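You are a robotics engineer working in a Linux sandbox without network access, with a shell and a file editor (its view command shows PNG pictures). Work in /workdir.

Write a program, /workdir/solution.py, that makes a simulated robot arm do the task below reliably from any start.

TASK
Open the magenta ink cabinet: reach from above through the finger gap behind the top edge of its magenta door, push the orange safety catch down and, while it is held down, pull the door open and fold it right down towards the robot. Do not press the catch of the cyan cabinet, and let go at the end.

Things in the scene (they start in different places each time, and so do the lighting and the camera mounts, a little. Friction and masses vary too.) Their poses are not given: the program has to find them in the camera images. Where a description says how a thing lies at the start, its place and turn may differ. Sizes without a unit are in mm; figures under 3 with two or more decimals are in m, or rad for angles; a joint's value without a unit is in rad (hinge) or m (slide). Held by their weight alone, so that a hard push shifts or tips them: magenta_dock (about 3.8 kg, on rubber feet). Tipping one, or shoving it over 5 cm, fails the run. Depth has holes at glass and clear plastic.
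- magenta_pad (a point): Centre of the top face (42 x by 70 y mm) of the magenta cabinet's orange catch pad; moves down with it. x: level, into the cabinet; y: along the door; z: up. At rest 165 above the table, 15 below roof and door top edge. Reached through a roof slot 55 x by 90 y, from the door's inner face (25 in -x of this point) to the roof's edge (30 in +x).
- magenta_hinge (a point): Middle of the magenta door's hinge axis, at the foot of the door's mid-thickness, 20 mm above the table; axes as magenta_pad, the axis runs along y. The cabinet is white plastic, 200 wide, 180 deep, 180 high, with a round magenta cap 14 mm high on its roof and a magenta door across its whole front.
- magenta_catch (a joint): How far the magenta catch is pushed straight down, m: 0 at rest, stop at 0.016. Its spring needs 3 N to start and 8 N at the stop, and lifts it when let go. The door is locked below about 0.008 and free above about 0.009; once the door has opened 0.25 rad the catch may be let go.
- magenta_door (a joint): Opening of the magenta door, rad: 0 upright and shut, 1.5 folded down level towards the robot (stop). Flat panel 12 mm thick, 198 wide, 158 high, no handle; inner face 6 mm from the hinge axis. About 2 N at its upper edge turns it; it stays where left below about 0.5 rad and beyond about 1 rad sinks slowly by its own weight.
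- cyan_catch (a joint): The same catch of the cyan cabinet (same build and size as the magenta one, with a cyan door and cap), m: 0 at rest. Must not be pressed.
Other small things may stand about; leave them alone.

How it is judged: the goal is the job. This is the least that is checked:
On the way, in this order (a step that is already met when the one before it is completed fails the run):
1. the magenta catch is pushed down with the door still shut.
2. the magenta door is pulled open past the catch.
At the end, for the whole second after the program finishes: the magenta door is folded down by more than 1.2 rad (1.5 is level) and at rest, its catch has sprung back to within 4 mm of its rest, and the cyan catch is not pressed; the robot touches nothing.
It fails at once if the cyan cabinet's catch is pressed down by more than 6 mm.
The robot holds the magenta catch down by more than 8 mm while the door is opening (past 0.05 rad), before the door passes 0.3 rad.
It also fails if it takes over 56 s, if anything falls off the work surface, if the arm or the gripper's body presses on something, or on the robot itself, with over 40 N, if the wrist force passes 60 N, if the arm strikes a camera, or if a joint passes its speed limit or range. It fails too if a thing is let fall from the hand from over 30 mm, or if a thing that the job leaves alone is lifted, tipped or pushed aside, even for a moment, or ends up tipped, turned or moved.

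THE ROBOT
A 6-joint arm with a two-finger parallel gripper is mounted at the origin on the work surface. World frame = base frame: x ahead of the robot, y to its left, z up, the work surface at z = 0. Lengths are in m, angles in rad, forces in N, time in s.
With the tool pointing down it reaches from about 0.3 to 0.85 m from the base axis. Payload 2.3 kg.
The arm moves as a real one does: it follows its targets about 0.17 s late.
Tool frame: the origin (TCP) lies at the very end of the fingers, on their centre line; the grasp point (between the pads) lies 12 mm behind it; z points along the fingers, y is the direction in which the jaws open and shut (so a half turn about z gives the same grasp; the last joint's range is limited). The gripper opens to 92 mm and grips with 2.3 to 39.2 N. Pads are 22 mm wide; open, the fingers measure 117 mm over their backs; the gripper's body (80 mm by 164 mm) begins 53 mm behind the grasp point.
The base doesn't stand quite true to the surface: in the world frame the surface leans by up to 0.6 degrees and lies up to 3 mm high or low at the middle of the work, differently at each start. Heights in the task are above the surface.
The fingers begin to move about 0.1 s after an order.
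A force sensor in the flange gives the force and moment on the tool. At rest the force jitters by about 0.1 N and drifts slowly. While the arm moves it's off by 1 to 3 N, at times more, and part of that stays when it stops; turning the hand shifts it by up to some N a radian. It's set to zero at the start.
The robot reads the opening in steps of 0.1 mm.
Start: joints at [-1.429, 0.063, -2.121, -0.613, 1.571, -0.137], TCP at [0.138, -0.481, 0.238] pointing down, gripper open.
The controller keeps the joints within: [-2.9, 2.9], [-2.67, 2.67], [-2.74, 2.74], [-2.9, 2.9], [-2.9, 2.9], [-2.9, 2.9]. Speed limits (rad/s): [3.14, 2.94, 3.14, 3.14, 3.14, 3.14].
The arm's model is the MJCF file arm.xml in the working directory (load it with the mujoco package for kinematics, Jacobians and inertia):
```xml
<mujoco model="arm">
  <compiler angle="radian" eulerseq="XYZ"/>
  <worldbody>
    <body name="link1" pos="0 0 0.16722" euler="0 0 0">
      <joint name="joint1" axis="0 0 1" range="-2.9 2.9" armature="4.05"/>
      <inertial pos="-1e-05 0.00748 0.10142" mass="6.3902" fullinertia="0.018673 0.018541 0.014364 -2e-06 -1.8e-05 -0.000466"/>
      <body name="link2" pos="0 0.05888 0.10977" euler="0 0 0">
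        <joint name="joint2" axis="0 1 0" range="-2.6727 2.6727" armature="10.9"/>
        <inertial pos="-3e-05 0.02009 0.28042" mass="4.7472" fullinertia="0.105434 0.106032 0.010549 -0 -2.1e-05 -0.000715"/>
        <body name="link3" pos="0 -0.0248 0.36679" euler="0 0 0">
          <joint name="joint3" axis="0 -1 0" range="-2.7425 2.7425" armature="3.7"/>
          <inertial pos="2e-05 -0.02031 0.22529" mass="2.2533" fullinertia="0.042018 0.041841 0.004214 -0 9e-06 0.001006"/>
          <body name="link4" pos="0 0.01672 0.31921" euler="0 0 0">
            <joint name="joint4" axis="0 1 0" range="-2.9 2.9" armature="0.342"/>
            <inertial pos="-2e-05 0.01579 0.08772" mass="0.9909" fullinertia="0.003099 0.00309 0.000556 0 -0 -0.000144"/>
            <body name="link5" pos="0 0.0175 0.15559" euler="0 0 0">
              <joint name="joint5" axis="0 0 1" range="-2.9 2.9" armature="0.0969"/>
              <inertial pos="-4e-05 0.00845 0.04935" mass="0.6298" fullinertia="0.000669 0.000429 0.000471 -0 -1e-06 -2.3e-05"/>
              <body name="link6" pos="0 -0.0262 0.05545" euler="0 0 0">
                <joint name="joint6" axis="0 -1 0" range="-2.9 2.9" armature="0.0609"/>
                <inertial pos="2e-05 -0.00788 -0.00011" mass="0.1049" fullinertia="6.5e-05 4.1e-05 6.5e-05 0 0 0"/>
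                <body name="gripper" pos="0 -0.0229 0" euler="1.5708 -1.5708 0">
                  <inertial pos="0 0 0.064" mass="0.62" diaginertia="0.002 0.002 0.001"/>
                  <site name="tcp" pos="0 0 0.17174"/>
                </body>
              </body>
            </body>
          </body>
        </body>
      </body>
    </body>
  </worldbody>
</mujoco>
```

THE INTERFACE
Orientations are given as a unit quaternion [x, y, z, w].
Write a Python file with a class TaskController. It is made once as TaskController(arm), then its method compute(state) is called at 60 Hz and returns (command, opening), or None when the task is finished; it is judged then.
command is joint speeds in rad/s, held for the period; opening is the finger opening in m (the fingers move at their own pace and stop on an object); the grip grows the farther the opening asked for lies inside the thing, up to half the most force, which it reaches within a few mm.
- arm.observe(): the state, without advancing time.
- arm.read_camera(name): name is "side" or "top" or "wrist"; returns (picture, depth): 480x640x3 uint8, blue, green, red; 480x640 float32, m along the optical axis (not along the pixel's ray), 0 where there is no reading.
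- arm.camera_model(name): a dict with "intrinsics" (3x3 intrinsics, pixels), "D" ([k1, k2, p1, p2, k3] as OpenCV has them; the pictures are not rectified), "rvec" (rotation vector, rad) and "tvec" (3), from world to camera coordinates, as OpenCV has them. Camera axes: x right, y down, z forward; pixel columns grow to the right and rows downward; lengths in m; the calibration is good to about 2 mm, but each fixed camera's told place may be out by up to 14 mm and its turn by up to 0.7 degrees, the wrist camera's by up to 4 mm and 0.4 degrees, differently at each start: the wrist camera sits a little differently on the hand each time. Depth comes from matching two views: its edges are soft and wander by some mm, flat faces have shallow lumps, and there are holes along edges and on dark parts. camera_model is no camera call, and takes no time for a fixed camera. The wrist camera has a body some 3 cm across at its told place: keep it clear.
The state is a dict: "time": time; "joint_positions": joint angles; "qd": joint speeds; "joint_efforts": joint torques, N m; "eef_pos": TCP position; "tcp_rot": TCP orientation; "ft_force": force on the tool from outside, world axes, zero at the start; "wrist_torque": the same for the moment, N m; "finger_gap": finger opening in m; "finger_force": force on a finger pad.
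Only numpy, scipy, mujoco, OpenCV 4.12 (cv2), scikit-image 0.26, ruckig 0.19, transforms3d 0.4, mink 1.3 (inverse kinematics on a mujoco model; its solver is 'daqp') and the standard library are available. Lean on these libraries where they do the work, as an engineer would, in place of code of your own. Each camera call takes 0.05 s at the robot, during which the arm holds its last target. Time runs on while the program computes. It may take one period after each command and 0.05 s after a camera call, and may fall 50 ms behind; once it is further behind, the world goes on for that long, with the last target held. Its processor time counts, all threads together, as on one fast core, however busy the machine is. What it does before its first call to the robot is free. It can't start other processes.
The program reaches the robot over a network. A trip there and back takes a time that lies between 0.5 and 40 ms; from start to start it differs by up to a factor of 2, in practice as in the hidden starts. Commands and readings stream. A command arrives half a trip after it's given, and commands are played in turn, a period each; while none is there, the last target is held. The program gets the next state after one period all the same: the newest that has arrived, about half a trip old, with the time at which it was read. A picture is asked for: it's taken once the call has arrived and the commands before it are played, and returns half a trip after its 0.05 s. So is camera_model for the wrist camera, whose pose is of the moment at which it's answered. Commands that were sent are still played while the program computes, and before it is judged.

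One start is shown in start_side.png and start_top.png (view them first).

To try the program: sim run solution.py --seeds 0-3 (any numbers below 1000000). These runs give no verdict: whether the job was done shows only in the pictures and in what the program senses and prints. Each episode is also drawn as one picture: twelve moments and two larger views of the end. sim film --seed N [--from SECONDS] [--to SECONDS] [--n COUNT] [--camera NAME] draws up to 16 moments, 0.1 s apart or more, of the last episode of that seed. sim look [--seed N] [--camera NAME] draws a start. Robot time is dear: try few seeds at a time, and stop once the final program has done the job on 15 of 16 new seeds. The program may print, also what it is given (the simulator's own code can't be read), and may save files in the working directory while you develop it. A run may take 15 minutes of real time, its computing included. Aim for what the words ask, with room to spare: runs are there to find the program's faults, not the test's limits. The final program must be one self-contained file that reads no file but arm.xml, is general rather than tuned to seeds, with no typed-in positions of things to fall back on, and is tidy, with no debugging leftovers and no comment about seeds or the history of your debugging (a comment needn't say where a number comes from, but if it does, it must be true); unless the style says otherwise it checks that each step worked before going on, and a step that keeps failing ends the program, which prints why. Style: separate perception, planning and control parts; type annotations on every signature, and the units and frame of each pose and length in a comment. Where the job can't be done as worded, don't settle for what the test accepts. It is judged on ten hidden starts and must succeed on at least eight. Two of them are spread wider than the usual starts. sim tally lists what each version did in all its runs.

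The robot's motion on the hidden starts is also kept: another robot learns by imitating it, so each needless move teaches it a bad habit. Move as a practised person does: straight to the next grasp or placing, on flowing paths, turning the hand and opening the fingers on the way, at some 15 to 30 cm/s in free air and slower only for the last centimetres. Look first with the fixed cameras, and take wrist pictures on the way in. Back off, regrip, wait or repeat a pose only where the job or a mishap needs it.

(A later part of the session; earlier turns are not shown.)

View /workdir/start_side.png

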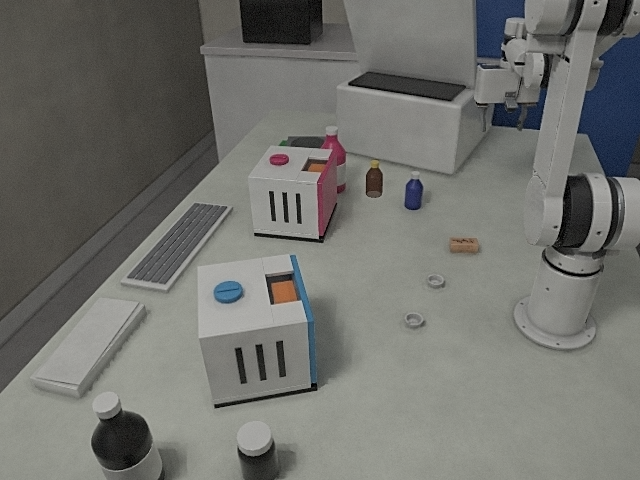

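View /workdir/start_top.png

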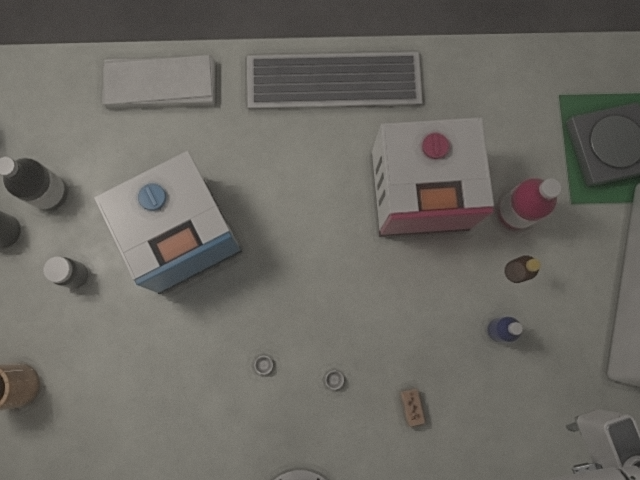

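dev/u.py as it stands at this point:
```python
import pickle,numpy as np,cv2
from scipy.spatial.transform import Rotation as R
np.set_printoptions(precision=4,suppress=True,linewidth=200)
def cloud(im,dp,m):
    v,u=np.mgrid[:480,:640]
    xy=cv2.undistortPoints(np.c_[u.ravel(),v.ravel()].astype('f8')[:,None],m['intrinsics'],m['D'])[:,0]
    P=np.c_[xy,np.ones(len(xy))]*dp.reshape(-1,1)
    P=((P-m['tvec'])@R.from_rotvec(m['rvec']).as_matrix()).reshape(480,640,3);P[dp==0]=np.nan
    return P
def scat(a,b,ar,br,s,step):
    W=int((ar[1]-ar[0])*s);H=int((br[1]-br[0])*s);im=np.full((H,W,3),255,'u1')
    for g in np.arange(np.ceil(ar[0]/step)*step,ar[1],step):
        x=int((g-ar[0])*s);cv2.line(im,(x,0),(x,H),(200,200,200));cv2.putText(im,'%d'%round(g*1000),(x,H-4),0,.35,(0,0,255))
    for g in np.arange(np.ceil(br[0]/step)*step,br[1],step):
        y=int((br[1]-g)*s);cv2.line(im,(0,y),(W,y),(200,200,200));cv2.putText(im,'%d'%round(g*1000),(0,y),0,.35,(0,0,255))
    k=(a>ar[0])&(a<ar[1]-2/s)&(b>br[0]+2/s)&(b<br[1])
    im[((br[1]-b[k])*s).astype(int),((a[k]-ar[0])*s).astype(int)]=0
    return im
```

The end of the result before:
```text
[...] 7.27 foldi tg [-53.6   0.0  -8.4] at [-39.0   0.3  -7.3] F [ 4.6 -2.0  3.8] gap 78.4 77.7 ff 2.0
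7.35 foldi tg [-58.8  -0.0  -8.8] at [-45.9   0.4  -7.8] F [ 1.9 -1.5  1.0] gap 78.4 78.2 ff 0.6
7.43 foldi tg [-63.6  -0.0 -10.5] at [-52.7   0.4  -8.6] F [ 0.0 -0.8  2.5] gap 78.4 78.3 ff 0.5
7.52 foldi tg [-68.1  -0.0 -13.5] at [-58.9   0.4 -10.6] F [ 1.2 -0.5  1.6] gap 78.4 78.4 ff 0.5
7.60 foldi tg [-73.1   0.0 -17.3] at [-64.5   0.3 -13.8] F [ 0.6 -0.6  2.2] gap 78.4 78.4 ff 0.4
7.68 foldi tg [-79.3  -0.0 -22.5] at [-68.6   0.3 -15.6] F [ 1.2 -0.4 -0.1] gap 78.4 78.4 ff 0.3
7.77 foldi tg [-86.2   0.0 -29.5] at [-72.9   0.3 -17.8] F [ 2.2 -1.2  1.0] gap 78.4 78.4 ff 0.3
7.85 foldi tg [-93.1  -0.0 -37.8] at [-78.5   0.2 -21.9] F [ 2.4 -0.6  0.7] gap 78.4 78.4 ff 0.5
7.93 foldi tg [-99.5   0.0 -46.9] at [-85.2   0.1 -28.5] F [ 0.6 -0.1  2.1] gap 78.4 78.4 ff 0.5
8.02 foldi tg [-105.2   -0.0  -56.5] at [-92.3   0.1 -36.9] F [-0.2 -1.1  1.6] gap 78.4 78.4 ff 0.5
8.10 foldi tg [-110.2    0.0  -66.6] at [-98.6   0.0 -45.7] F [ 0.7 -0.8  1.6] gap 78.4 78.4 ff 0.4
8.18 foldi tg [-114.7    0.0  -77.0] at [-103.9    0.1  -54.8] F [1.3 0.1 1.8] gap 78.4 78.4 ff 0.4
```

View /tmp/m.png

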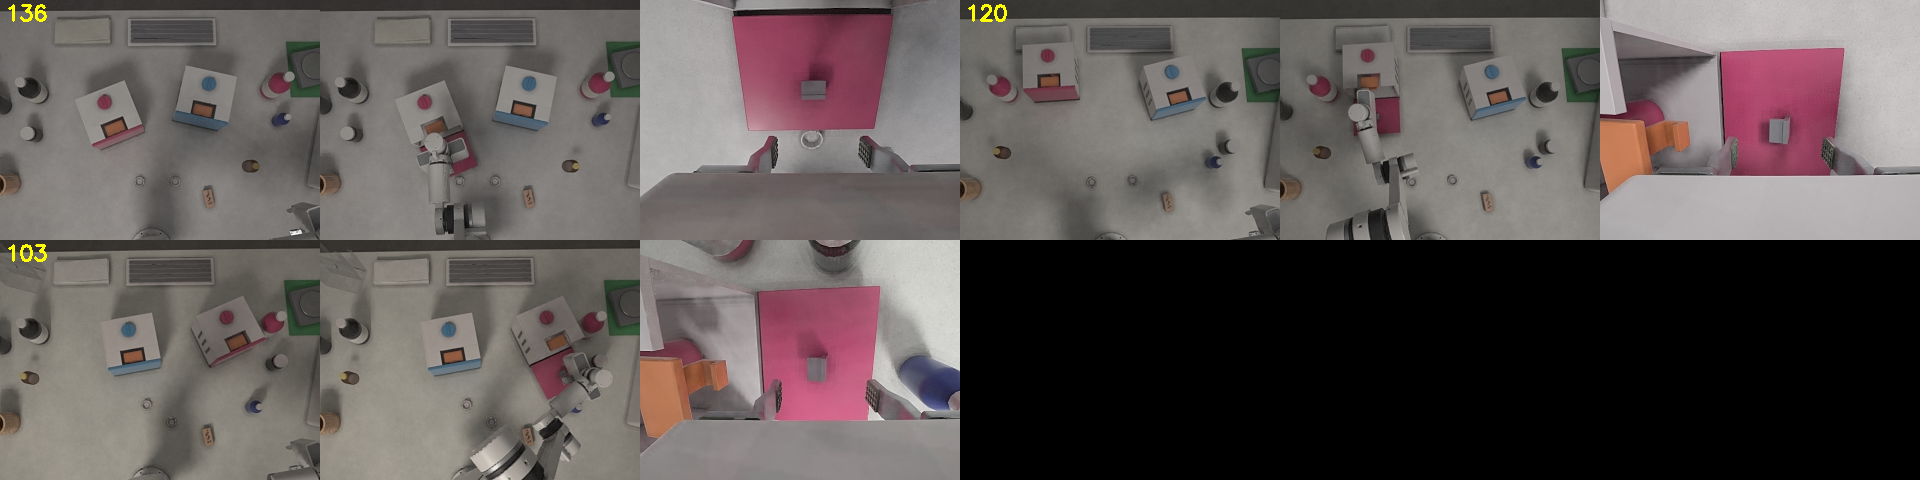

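```bash
cd /workdir; cat > dev/clr.py <<'E'
import sys;sys.path.insert(0,'.')
from u import *
import mujoco
M=mujoco.MjModel.from_xml_path('arm.xml');D=mujoco.MjData(M)
def box(P,a,b):
    q=np.maximum(np.array(a)-P,P-np.array(b));return np.sort(np.linalg.norm(np.maximum(q,0),axis=1))[2]*1e3
for sd in sys.argv[1:]:
    L=pickle.load(open(f'data/r{sd}.pkl','rb'));c,y=L['cab'][-1];c0=L['cab'][0][0]
    P=cloud(*L['views'][0][1],L['models']['top']).reshape(-1,3);P=P[np.isfinite(P[:,0])]
    P[:,:2]+=(c-c0)[:2];P[:,2]-=np.median(P[(abs(P[:,1])<.5)&(P[:,0]>.2)&(P[:,0]<.5),2])
    q=R.from_euler('z',-y).apply(P-c)
    P=P[(P[:,2]>.025)&(P[:,2]<.225)&(P[:,0]>.2)&~((q[:,0]>-.055)&(q[:,0]<.17)&(abs(q[:,1])<.118))]
    b=[];k=[];a=[]
    for r in L['rows'][30::6]:
        st=r[0];T=R.from_quat(st['tcp_rot']).inv().apply(P-st['eef_pos'])
        b.append(min(box(T,(-.058,-.082,-.17),(.04,.082,-.065)),box(T,(-.011,-.058,-.065),(.011,.058,0))));k.append(box(T,(.052,-.036,-.167),(.082,-.006,-.137)))
        D.qpos[:]=st['joint_positions'];mujoco.mj_kinematics(M,D);a.append(np.sort(np.linalg.norm(P-D.xpos[4],axis=1))[2]*1e3-60)
    print(sd,'hand %.0f cam %.0f joint4 %.0f'%(min(b),min(k),min(a)))
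E
python dev/clr.py 0 1 103 110 111 115 119 120 136 139; cat solution.py; awk 'length>100' solution.py
```

```text
0 hand 128 cam 221 joint4 272
1 hand 45 cam 127 joint4 176
103 hand 31 cam 102 joint4 172
110 hand 117 cam 177 joint4 218
111 hand 138 cam 200 joint4 335
115 hand 69 cam 117 joint4 171
119 hand 112 cam 163 joint4 287
120 hand 115 cam 212 joint4 268
136 hand 115 cam 175 joint4 313
139 hand 97 cam 124 joint4 334
"""Open the magenta ink cabinet.

The shut fingers enter the roof slot with the jaws' travel across the door and press
the catch. They then spread: the rear finger stays on the catch while the front one
draws the door open. Finally the hand leans towards the robot, which lets the catch up,
and the front finger follows the door down around its hinge. Close to the base the elbow
has no room for that lean, so there the hand first turns its narrow side to the cabinet.

Units are m, rad, N and s. Frames:
  world    the robot's base: x ahead, y left, z up.
  cabinet  origin at the centre of the catch pad at rest: x into the cabinet,
           y along the door, z up.
  tool     origin (TCP) at the finger ends: z along the fingers, y the jaws' travel.
"""
from __future__ import annotations

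from collections import deque
from dataclasses import dataclass, replace
from typing import Any, Generator, Iterable, Iterator

import cv2
import mink
import mujoco
import numpy as np
import ruckig
from scipy.interpolate import BPoly
from scipy.spatial.transform import Rotation

State = dict[str, Any]
Command = tuple[np.ndarray, float]  # joint speeds (rad/s), finger opening (m)
Steps = Generator[Command, None, None]

# The robot.
PERIOD = 1 / 60  # s
ARM_LAG = 0.17  # s
JOINT_SPEED = 2.3  # rad/s, the most that is ever ordered
ELBOW_FOLD = 2.66  # rad, the tightest bend of the third joint that is planned
TIP_THICKNESS = 0.007  # m, of one finger at its end, along tool y
TIP_WIDTH = 0.022  # m, along tool x
EXPOSURE = 0.05  # s from a picture's moment to the end of its camera call
UP = np.array([0.0, 0.0, 1.0])  # world and cabinet frame

# The cabinet.
PAD_HEIGHT = 0.165  # m above the table
PAD_SIZE = np.array([0.042, 0.070])  # m, cabinet x and y
ROOF_Z = 0.015  # m, cabinet frame
SLOT_X = 0.0025  # m, cabinet frame: middle of the roof slot
HINGE = np.array([-0.031, 0.0, -0.145])  # m, cabinet frame
DOOR_HALF_THICKNESS = 0.006  # m
DOOR_HALF_WIDTH = 0.099  # m
DOOR_HEIGHT = 0.158  # m
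UNLATCHED_ANGLE = 0.25  # rad: from here on the door is past the catch

# The motion.
LOOK_Z = 0.075  # m, cabinet frame: TCP height for the wrist picture
TOUCH_Z = 0.009  # m, cabinet frame: TCP height from which the pad is felt for
SEARCH_DEPTH = 0.018  # m below the pad as seen: the farthest it is felt for
PRESS_DEPTH = 0.014  # m: between the catch's release (0.009) and its stop (0.016)
PRESS_LEAN = -0.03  # rad towards the robot: only the rear finger bears on the pad
HOLD_ANGLE = 0.33  # rad: the catch is held down at least until the door is this far open
SPREAD_ANGLE = 0.42  # rad: up to here it is the spreading fingers that move the door
RELEASE_ANGLE = 0.62  # rad: by here the leaning hand has let the catch up
DONE_ANGLE = 1.40  # rad: the least measured angle that counts as folded down
LIFT = 0.06  # m, world z: rise of the hand when it lets go
FREE_SPEED = 0.28  # m/s
NEAR_SPEED = 0.09  # m/s
TOUCH_SPEED = 0.03  # m/s
ACCELERATION = 0.6  # m/s^2
DRAW_SPEED = 0.45  # rad/s of the door while the fingers spread
FOLD_SPEED = 0.9  # rad/s of the door after that
DOOR_ACCELERATION = 1.8  # rad/s^2
STEP_TIME = 1.8  # s to lift the hand, turn it and set it behind the door

# The checks.
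TOUCH_FORCES = (1.5, 0.5)  # N: sudden rises, at the wrist and at a finger, that mark a touch
HOLD_FORCE = 3.0  # N: the least that a pressed catch pushes back with
BLOCKED_FORCE = 16.0  # N: something is in the way
REST_ANGLE = 0.008  # rad: a door that moves less between two pictures is at rest
SETTLE_TIME = 6.0  # s: the longest wait for that
ATTEMPTS = 3


class StepFailed(Exception):
    """A step did not do what it should; the message says why."""


@dataclass(frozen=True)
class Pose:
    """A frame within its parent frame, which is the world unless stated otherwise."""

    position: np.ndarray  # m, parent frame
    rotation: Rotation  # from this frame to the parent

    def to_parent(self, points: np.ndarray) -> np.ndarray:
        """Points (m) of this frame, in the parent frame."""
        return self.rotation.apply(points) + self.position

    def to_local(self, points: np.ndarray) -> np.ndarray:
        """Points (m) of the parent frame, in this frame."""
        return self.rotation.apply(points - self.position, inverse=True)

    def towards(self, other: Pose, share: float) -> Pose:
        """The pose a share (0 to 1) of the way to another one."""
        turn = (other.rotation * self.rotation.inv()).as_rotvec()  # rad, parent axes
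        return Pose(self.position + share * (other.position - self.position),
                    Rotation.from_rotvec(share * turn) * self.rotation)


def tool_pose(state: State) -> Pose:
    """The measured tool frame in the world."""
    return Pose(np.array(state["eef_pos"]), Rotation.from_quat(state["tcp_rot"]))


# ------------------------------------------------------------------------- perception


class View:
    """One colour and depth picture, with the camera's pose in the world."""

    def __init__(self, picture: np.ndarray, depth: np.ndarray, model: dict[str, Any],
                 camera: Pose) -> None:
        self._depth = depth  # m along the optical axis
        self._model = model
        self.camera = camera
        hsv = cv2.cvtColor(cv2.GaussianBlur(picture, (3, 3), 0), cv2.COLOR_BGR2HSV)
        self.orange = cv2.inRange(hsv, (3, 90, 40), (22, 255, 255))
        self.magenta = cv2.inRange(hsv, (155, 70, 25), (179, 255, 255))

    def _rays(self, pixels: np.ndarray) -> np.ndarray:
        """World directions, per unit of depth, through (column, row) pixels."""
        if not len(pixels):
            return np.empty((0, 3))
        plane = cv2.undistortPoints(pixels.astype(float)[:, None],
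                                    self._model["intrinsics"], self._model["D"])[:, 0]
        return self.camera.rotation.apply(np.column_stack([plane, np.ones(len(plane))]))

    def points(self, mask: np.ndarray, most: int = 4000) -> np.ndarray:
        """Up to `most` of the surface points (m, world) under a mask."""
        rows, columns = np.nonzero((mask > 0) & (self._depth > 0))
        pixels = np.column_stack([columns, rows])[::len(rows) // most + 1]
        depth = self._depth[pixels[:, 1], pixels[:, 0], None]
        return self.camera.position + self._rays(pixels) * depth

    def on_level(self, pixels: np.ndarray, height: float) -> np.ndarray:
        """Points (m, world) where the pixels' rays meet world z = height (m)."""
        rays = self._rays(pixels)
        return self.camera.position + rays * (height - self.camera.position[2]) / rays[:, 2:]


def pad_outlines(view: View) -> Iterator[np.ndarray]:
    """Outlines (m, world) of the orange patches at about a catch pad's height."""
    mask = cv2.morphologyEx(view.orange, cv2.MORPH_OPEN, np.ones((3, 3), np.uint8))
    for contour in cv2.findContours(mask, cv2.RETR_EXTERNAL, cv2.CHAIN_APPROX_NONE)[0]:
        if cv2.contourArea(contour) < 40:
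            continue
        points = view.points(cv2.drawContours(np.zeros_like(mask), [contour], 0, 255, -1))
        if len(points) < 20:
            continue
        height = float(np.median(points[:, 2]))  # m, world
        if abs(height - PAD_HEIGHT) < 0.04:
            yield view.on_level(contour[:, 0], height)


def fit_cabinet(outline: np.ndarray, magenta: np.ndarray, eye: np.ndarray) -> Pose | None:
    """The cabinet frame, if the outline is a catch pad's and lies behind a magenta door.

    The outline, the magenta points and the camera's place (eye) are in m, world frame.
    """
    middle = outline.mean(axis=0)
    offsets = magenta - middle  # m, world axes
    offsets = offsets[np.abs(offsets[:, 2] - ROOF_Z) < 0.012, :2]
    distances = np.linalg.norm(offsets, axis=1)
    if np.count_nonzero(distances < 0.05) < 10:
        return None

    # Only the door comes this close to the pad; the cap lies on the opposite side.
    outward = offsets[distances < 0.05].mean(axis=0)
    edge = offsets[(distances < DOOR_HALF_WIDTH) & (offsets @ outward > 0)]
    along = cv2.fitLine(edge.astype(np.float32), cv2.DIST_HUBER, 0.008, 1e-4, 1e-3).ravel()
    inward = np.array([along[1], -along[0]], float)
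    inward *= -np.sign(inward @ outward)
    frame = Pose(middle, Rotation.from_euler("z", np.arctan2(inward[1], inward[0])))

    low, high = np.percentile(frame.to_local(outline), [4, 96], axis=0)  # m, cabinet axes
    seen = (high - low)[:2] / PAD_SIZE
    if np.any(seen > 1.25) or np.any(seen < (0.7, 0.2)):
        return None
    centre = (low + high) / 2  # m, cabinet axes
    # One end of the pad may be hidden, so the other one places it. From steeply above the
    # fingers hide the far end; from low down the roof hides the near end.
    _, aside, above = frame.to_local(eye)  # m, cabinet axes
    steep = above > 1.5 * abs(aside)
    centre[1] = high[1] - PAD_SIZE[1] / 2 if steep == (aside > 0) else low[1] + PAD_SIZE[1] / 2
    return replace(frame, position=frame.to_parent(centre))


def find_cabinet(view: View) -> Pose | None:
    """The frame of the shut magenta cabinet in the world, if the view shows it."""
    magenta = view.points(view.magenta)
    fits = (fit_cabinet(outline, magenta, view.camera.position) for outline in pad_outlines(view))
    return next((fit for fit in fits if fit is not None), None)


def find_door_angle(view: View, cabinet: Pose) -> float | None:
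    """The opening (rad) of the magenta door, if the view shows its inner face."""
    points = view.points(view.magenta)
    if not len(points):
        return None
    x, y, z = (cabinet.to_local(points) - HINGE).T  # m from the hinge, cabinet axes
    radius = np.hypot(x, z)
    door = ((np.abs(y) < DOOR_HALF_WIDTH - 0.01) & (x < 0.02)
            & (radius > DOOR_HEIGHT / 2) & (radius < DOOR_HEIGHT + 0.01))
    if np.count_nonzero(door) < 50:
        return None
    return float(np.median(np.arctan2(-x, z)[door]
                           + np.arcsin(DOOR_HALF_THICKNESS / radius[door])))


class Cameras:
    """Takes views. To be made while the arm is at rest."""

    def __init__(self, arm: Any) -> None:
        self._arm = arm
        self._models = {name: arm.camera_model(name) for name in ("top", "side", "wrist")}
        tool, camera = tool_pose(arm.observe()), self._told_pose("wrist")
        # The wrist camera in the tool frame.
        self._mount = Pose(tool.to_local(camera.position), tool.rotation.inv() * camera.rotation)

    def _told_pose(self, name: str) -> Pose:
        """A camera's frame in the world at the start."""
        rotation = Rotation.from_rotvec(self._models[name]["rvec"]).inv()
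        return Pose(-rotation.apply(self._models[name]["tvec"]), rotation)

    def _wrist_pose(self, before: State, after: State) -> Pose:
        """The wrist camera's frame in the world for a picture taken between two states."""
        share = 1 - EXPOSURE / max(after["time"] - before["time"], EXPOSURE)
        tool = tool_pose(before).towards(tool_pose(after), share)
        return Pose(tool.to_parent(self._mount.position), tool.rotation * self._mount.rotation)

    def view(self, name: str) -> View:
        """A new picture from the named camera."""
        before = self._arm.observe()
        picture, depth = self._arm.read_camera(name)
        camera = (self._wrist_pose(before, self._arm.observe()) if name == "wrist"
                  else self._told_pose(name))
        return View(picture, depth, self._models[name], camera)


# --------------------------------------------------------------------------- planning


@dataclass(frozen=True)
class Target:
    """What the hand is asked for during one period."""

    pose: Pose  # tool frame in the world
    gap: float  # m between the fingers


@dataclass(frozen=True)
class Stance:
    """How the hand is held while it folds the door down."""

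    turned: bool  # the jaws' travel lies along the door instead of across it
    lean: float  # rad about the hinge's direction, positive towards the robot
    last_angle: float  # rad: the door is pushed this far and sinks the rest of the way


# By preference; each one works closer to the base than the one before. The leans and last
# angles keep the gripper's body and the wrist camera off the cabinet's front edge.
STANCES = (Stance(False, 0.35, 1.45), Stance(True, -0.17, 1.45), Stance(True, -0.24, 1.20))


def ramp(start: float, end: float, speed: float, acceleration: float,
         start_speed: float = 0.0, end_speed: float = 0.0) -> Iterator[float]:
    """One coordinate (m or rad) per period along a jerk-limited move."""
    move = ruckig.InputParameter(1)
    move.current_position, move.current_velocity = [start], [start_speed]
    move.target_position, move.target_velocity = [end], [end_speed]
    move.max_velocity, move.max_acceleration = [speed], [acceleration]
    move.max_jerk = [8 * acceleration]
    trajectory = ruckig.Trajectory(1)
    ruckig.Ruckig(1).calculate(move, trajectory)
    periods = max(1, round(trajectory.duration / PERIOD))
    for time in np.linspace(0, trajectory.duration, periods + 1)[1:]:
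        yield trajectory.at_time(time)[0][0]


def ease(value: float, low: float, high: float) -> float:
    """Rises smoothly from 0 to 1 as the value goes from low to high."""
    share = min(max((value - low) / (high - low), 0.0), 1.0)
    return share * share * (3 - 2 * share)


def curve(start: Target, handles: list[np.ndarray], end: Target, speed: float,
          start_speed: float = 0.0, end_speed: float = 0.0) -> Iterator[Target]:
    """A Bezier path that turns the hand and moves the fingers on the way.

    The handles are its inner control points (m, world); speeds are in m/s.
    """
    controls = np.array([start.pose.position, *handles, end.pose.position])
    path = BPoly(controls[:, None], [0, 1])
    knots = np.linspace(0, 1, 400)
    lengths = np.append(0, np.cumsum(np.linalg.norm(np.diff(path(knots), axis=0), axis=1)))
    for length in ramp(0, lengths[-1], speed, ACCELERATION, start_speed, end_speed):
        share = ease(length, 0, max(0.9 * lengths[-1], 1e-6))
        pose = Pose(path(np.interp(length, lengths, knots)),
                    start.pose.towards(end.pose, share).rotation)
        yield Target(pose, start.gap + share * (end.gap - start.gap))


class Kinematics:
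    """Joint angles that follow a sequence of tool poses within the arm's limits."""

    def __init__(self, model: mujoco.MjModel, joints: np.ndarray) -> None:
        self._configuration = mink.Configuration(model, np.array(joints))
        self._task = mink.FrameTask("tcp", "site", position_cost=1.0, orientation_cost=0.3)
        speeds = {model.joint(index).name: JOINT_SPEED for index in range(model.njnt)}
        self._limits = [mink.ConfigurationLimit(model, min_distance_from_limits=0.03),
< truncated lines 330-373 >
...get(Pose(self.cabinet.to_parent(tcp), rotation), gap)

    def in_slot(self, height: float) -> Target:
        """Shut fingers on the slot's centre line, at a height (m, cabinet frame)."""
        tilt = Rotation.from_euler("y", -PRESS_LEAN)
        return self._target(np.array([SLOT_X, 0.0, height]), tilt, 0.0)

    def approach(self, start: Target) -> Iterator[Target]:
        """A low arch over the things on the table that ends on the way down to the slot."""
        end = self.in_slot(LOOK_Z)
        above = [end.pose.position + rise * UP for rise in (0.09, 0.045)]  # m, world
        first, last = start.pose.position[:2], end.pose.position[:2]  # m, world xy
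        ahead = 0.75 * first + 0.25 * last  # m, world xy
        # The climb keeps its distance from the base.
        climb = np.append(ahead * np.linalg.norm(first) / np.linalg.norm(ahead), above[0][2])
        return curve(start, [climb, *above], end, FREE_SPEED, end_speed=NEAR_SPEED)

    def enter(self, start: Target, start_speed: float) -> Iterator[Target]:
        """Into the slot, centred before the fingers pass the roof."""
        handles = [start.pose.position - 0.02 * UP, self.in_slot(0.05).pose.position,
                   self.in_slot(0.035).pose.position]  # m, world
        return curve(start, handles, self.in_slot(TOUCH_Z), NEAR_SPEED, start_speed, TOUCH_SPEED)

    def press(self, start: Target, depth: float) -> Iterator[Target]:
        """On down, to a depth (m) below the pad's rest."""
        height = self.cabinet.to_local(start.pose.position)[2]  # m, cabinet frame
        return map(self.in_slot, ramp(height, -depth, TOUCH_SPEED, ACCELERATION, -TOUCH_SPEED))

    @staticmethod
    def _contact(angle: float) -> tuple[np.ndarray, float]:
        """Where the hand bears on the door (m, cabinet frame) at an opening angle (rad),
        and the finger gap (m) there.

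        Up to SPREAD_ANGLE the point stays level with the pressed pad and the gap spans back
        to the pad; from there the path rounds into a circle about the hinge.
        """
        rounding = 0.025  # rad
        spread = -rounding * np.logaddexp(-angle / rounding, -SPREAD_ANGLE / rounding)  # rad
        height = -PRESS_DEPTH - HINGE[2]  # m above the hinge
        level = np.array([DOOR_HALF_THICKNESS / np.cos(spread) - height * np.tan(spread),
                          0.0, height])  # m from the hinge, cabinet axes
        gap = max(SLOT_X - HINGE[0] - level[0] - TIP_THICKNESS, 0.0)  # m
        return HINGE + Rotation.from_euler("y", spread - angle).apply(level), gap

    def _across_door(self, angle: float) -> Target:
        """The front finger on the door at an opening angle (rad), the rear one behind it."""
        contact, gap = self._contact(angle)
        lean = PRESS_LEAN  # rad
        if not self.stance.turned:
            # The full lean lifts the rear finger off the pad; less is needed below the roof.
            share = ease(angle, HOLD_ANGLE, RELEASE_ANGLE) - 0.45 * ease(angle, 0.65, 1.5)
            lean += share * (self.stance.lean - PRESS_LEAN)
        tilt = Rotation.from_euler("y", -lean)
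        return self._target(contact + tilt.apply([TIP_THICKNESS + gap / 2, 0, 0]), tilt, gap)

    def on_door(self, angle: float) -> Target:
        """The hand in its stance on the door at an opening angle (rad)."""
        if not self.stance.turned:
            return self._across_door(angle)
        tilt = Rotation.from_euler("y", -self.stance.lean)
        turn = Rotation.from_euler("x", np.pi) * self.upright.inv()
        return self._target(self._contact(angle)[0] + tilt.apply([TIP_WIDTH / 2, 0, 0]),
                            tilt * turn, self._contact(SPREAD_ANGLE)[1])

    def with_elbow_room(self, kinematics: Kinematics) -> Planner:
        """This plan with the first stance that keeps the elbow in range."""
        for stance in STANCES:
            plan = replace(self, stance=stance)
            poses = [plan.on_door(angle).pose for angle in np.linspace(0.9, stance.last_angle, 3)]
            poses += [replace(poses[-1], position=poses[-1].position + rise * UP)
                      for rise in (LIFT / 2, LIFT)]
            if all(kinematics.elbow_at(pose) < ELBOW_FOLD for pose in poses):
                return plan
        return replace(self, stance=STANCES[-1])

    def draw(self) -> Iterator[Target]:
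        """From shut fingers on the pressed pad until the door is past the catch."""
        x, _, z = np.array([SLOT_X - TIP_THICKNESS, 0.0, -PRESS_DEPTH]) - HINGE  # m, cabinet axes
        shut = np.arcsin(DOOR_HALF_THICKNESS / np.hypot(x, z)) - np.arctan2(x, z)  # rad
        return map(self._across_door,
                   ramp(shut, HOLD_ANGLE, DRAW_SPEED, DOOR_ACCELERATION, end_speed=DRAW_SPEED))

    def carry_on(self) -> Iterator[Target]:
        """On from the end of the draw: lets the catch up and folds the door down."""
        angle, speed = (SPREAD_ANGLE, 0.0) if self.stance.turned else (RELEASE_ANGLE, DRAW_SPEED)
        yield from map(self._across_door,
                       ramp(HOLD_ANGLE, angle, DRAW_SPEED, DOOR_ACCELERATION, DRAW_SPEED, speed))
        if self.stance.turned:
            yield from self.fold_afresh(self._across_door(angle), angle)
        else:
            yield from self._fold(angle, speed)

    def fold_afresh(self, start: Target, angle: float) -> Iterator[Target]:
        """Takes up the stance above the roof, steps in behind a door that stands at an
        opening angle (rad), and folds it down."""
        behind = min(angle, self.stance.last_angle) - 0.08  # rad
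        end = self.on_door(behind)
        first, last = start.pose.position[2], end.pose.position[2]  # m, world z
        top = max(first, self.cabinet.position[2] + ROOF_Z + 0.018)  # m, world z
        for phase in np.linspace(0, 1, round(STEP_TIME / PERIOD)):
            share = ease(phase, 0.15, 0.9)
            pose = start.pose.towards(end.pose, share)
            pose.position[2] = (first + (top - first) * ease(phase, 0, 0.33)
                                + (last - top) * ease(phase, 0.67, 1))
            yield Target(pose, start.gap + share * (end.gap - start.gap))
        yield from self._fold(behind, 0.0)

    def _fold(self, angle: float, speed: float) -> Iterator[Target]:
        """Around the hinge, from an opening angle (rad) and speed (rad/s)."""
        return map(self.on_door,
                   ramp(angle, self.stance.last_angle, FOLD_SPEED, DOOR_ACCELERATION, speed))

    def lift(self, start: Target) -> Iterator[Target]:
        """Straight up off the door."""
        end = replace(start.pose, position=start.pose.position + LIFT * UP)
        return curve(start, [], replace(start, pose=end), FREE_SPEED)

    def withdraw(self, start: Target) -> Iterator[Target]:
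        """Shuts the fingers and leaves the slot for where the wrist picture is taken."""
        return curve(replace(start, gap=0.0), [start.pose.position + 0.04 * UP],
                     self.in_slot(LOOK_Z), NEAR_SPEED)


# ---------------------------------------------------------------------------- control


class Servo:
    """Turns hand targets into commands and keeps the recent force readings."""

    def __init__(self, model: mujoco.MjModel, state: State) -> None:
        self._kinematics = Kinematics(model, state["joint_positions"])
        self._history: deque[State] = deque([state], maxlen=10)
        self.target = Target(tool_pose(state), state["finger_gap"])

    def sense(self, state: State) -> None:
        self._history.append(state)

    @property
    def state(self) -> State:
        return self._history[-1]

    @property
    def force(self) -> np.ndarray:
        """The lightly filtered force on the tool (N, world axes)."""
        return np.median([state["ft_force"] for state in self._history][-3:], axis=0)

    def touch_height(self) -> float | None:
        """The TCP height (m, world z) at which the fingers have just touched down, if so."""
        forces = np.array([(state["ft_force"][2], state["finger_force"])
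                           for state in self._history])  # N
        if np.any(forces[-3:] - np.median(forces[:5], axis=0) < TOUCH_FORCES):
            return None
        return float(self._history[-4]["eef_pos"][2])

    def command(self, target: Target) -> Command:
        """The command that brings the arm's own target to this one within a period."""
        self.target = target
        return self._kinematics.step(target.pose, PERIOD), float(target.gap)

    def hold(self, duration: float) -> Steps:
        """Keeps the last target for a time (s) while the arm catches up with it."""
        for _ in range(round(duration / PERIOD)):
            yield self.command(self.target)

    def follow(self, targets: Iterable[Target], doing: str) -> Steps:
        """Plays a path. If it is blocked, the target falls back to where the hand is."""
        before = self.force
        for target in targets:
            change = np.linalg.norm(self.force - before)  # N
            if change > BLOCKED_FORCE:
                self.target = Target(tool_pose(self.state), self.state["finger_gap"])
                raise StepFailed(f"met {change:.0f} N while {doing}")
            yield self.command(target)


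class TaskController:
    """Runs the steps of the job in order and checks each one."""

    def __init__(self, arm: Any) -> None:
        self._model = mujoco.MjModel.from_xml_path("arm.xml")
        self._servo = Servo(self._model, arm.observe())
        self._cameras = Cameras(arm)
        self._plan: Planner
        self._steps = self._run()

    def compute(self, state: State) -> Command | None:
        """The next command, or None once the job is done or given up."""
        self._servo.sense(state)
        return next(self._steps, None)

    def _run(self) -> Steps:
        servo = self._servo
        try:
            self._plan = Planner.for_cabinet(self._survey(), servo.target.pose)
            yield from servo.follow(self._plan.approach(servo.target), "approaching")
            yield from self._open_door()
        except StepFailed as failure:
            print(f"Stopped: {failure}.")
            yield from servo.hold(ARM_LAG)

    def _survey(self) -> Pose:
        """The cabinet frame in the world, roughly, from a fixed camera."""
        for name in ("top", "side") * ATTEMPTS:
            cabinet = find_cabinet(self._cameras.view(name))
            if cabinet is not None:
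                # The pad's known height is truer than a fixed camera's reading of it.
                return replace(cabinet, position=np.append(cabinet.position[:2], PAD_HEIGHT))
        raise StepFailed("the fixed cameras do not show the magenta cabinet")

    def _open_door(self) -> Steps:
        """Opens the door, lets go and looks; after a mishap, goes on from what it sees."""
        servo = self._servo
        angle = 0.0  # rad: the door's opening when last seen
        for attempt in range(ATTEMPTS):
            latched = angle < UNLATCHED_ANGLE
            try:
                if latched:
                    self._look_closely()
                    yield from self._press_catch(NEAR_SPEED if attempt == 0 else 0.0)
                    yield from self._draw_door()
                    latched = False
                    path = self._plan.carry_on()
                else:
                    path = self._plan.fold_afresh(servo.target, angle)
                yield from servo.follow(path, "folding the door")
            except StepFailed as failure:
                print(f"Attempt {attempt + 1} failed: {failure}.")
            let_go = self._plan.withdraw if latched else self._plan.lift
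            yield from map(servo.command, let_go(servo.target))
            angle = yield from self._settled_door_angle()
            if angle > DONE_ANGLE:
                print(f"Done: the door rests at {angle:.2f} rad.")
                return
        raise StepFailed(f"the door is open by only {angle:.2f} rad after {ATTEMPTS} attempts")

    def _look_closely(self) -> None:
        """Corrects the cabinet frame from a wrist picture and picks the stance for it."""
        cabinet = find_cabinet(self._cameras.view("wrist"))
        if cabinet is None or np.linalg.norm(self._plan.cabinet.to_local(cabinet.position)) > 0.06:
            raise StepFailed("the wrist camera does not show the magenta catch under the hand")
        kinematics = Kinematics(self._model, self._servo.state["joint_positions"])
        self._plan = replace(self._plan, cabinet=cabinet).with_elbow_room(kinematics)

    def _press_catch(self, start_speed: float) -> Steps:
        """Feels for the pad, then presses it by PRESS_DEPTH from where it was touched."""
        servo = self._servo
        yield from servo.follow(self._plan.enter(servo.target, start_speed), "entering the slot")
        unloaded = servo.force
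        for command in servo.follow(self._plan.press(servo.target, SEARCH_DEPTH),
                                    "feeling for the pad"):
            yield command
            touched = servo.touch_height()  # m, world z
            if touched is not None:
                break
        else:
            raise StepFailed("the catch was not felt")
        cabinet = self._plan.cabinet
        if touched - cabinet.position[2] > TOUCH_Z:
            raise StepFailed("the fingers met something above the catch")
        cabinet = replace(cabinet, position=np.append(cabinet.position[:2], touched))
        self._plan = replace(self._plan, cabinet=cabinet)
        yield from servo.follow(self._plan.press(servo.target, PRESS_DEPTH), "pressing the catch")
        if (servo.force - unloaded)[2] < HOLD_FORCE:
            raise StepFailed("the catch does not push back")

    def _draw_door(self) -> Steps:
        """Spreads the fingers between the pressed catch and the door."""
        servo = self._servo
        yield from servo.follow(self._plan.draw(), "drawing the door open")
        if servo.state["finger_gap"] < servo.target.gap / 2:
            raise StepFailed("the door does not give way")

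    def _settled_door_angle(self) -> Generator[Command, None, float]:
        """Watches the door until it is at rest; returns its opening (rad)."""
        previous = np.inf
        for _ in range(round(SETTLE_TIME / ARM_LAG)):
            yield from self._servo.hold(ARM_LAG)
            angle = self._door_angle()
            if abs(angle - previous) < REST_ANGLE:
                return angle
            previous = angle
        raise StepFailed("the door does not come to rest")

    def _door_angle(self) -> float:
        """The door's opening (rad), from the first camera that shows it."""
        for name in ("wrist", "side", "top"):
            angle = find_door_angle(self._cameras.view(name), self._plan.cabinet)
            if angle is not None:
                return angle
        raise StepFailed("no camera shows the door")
```

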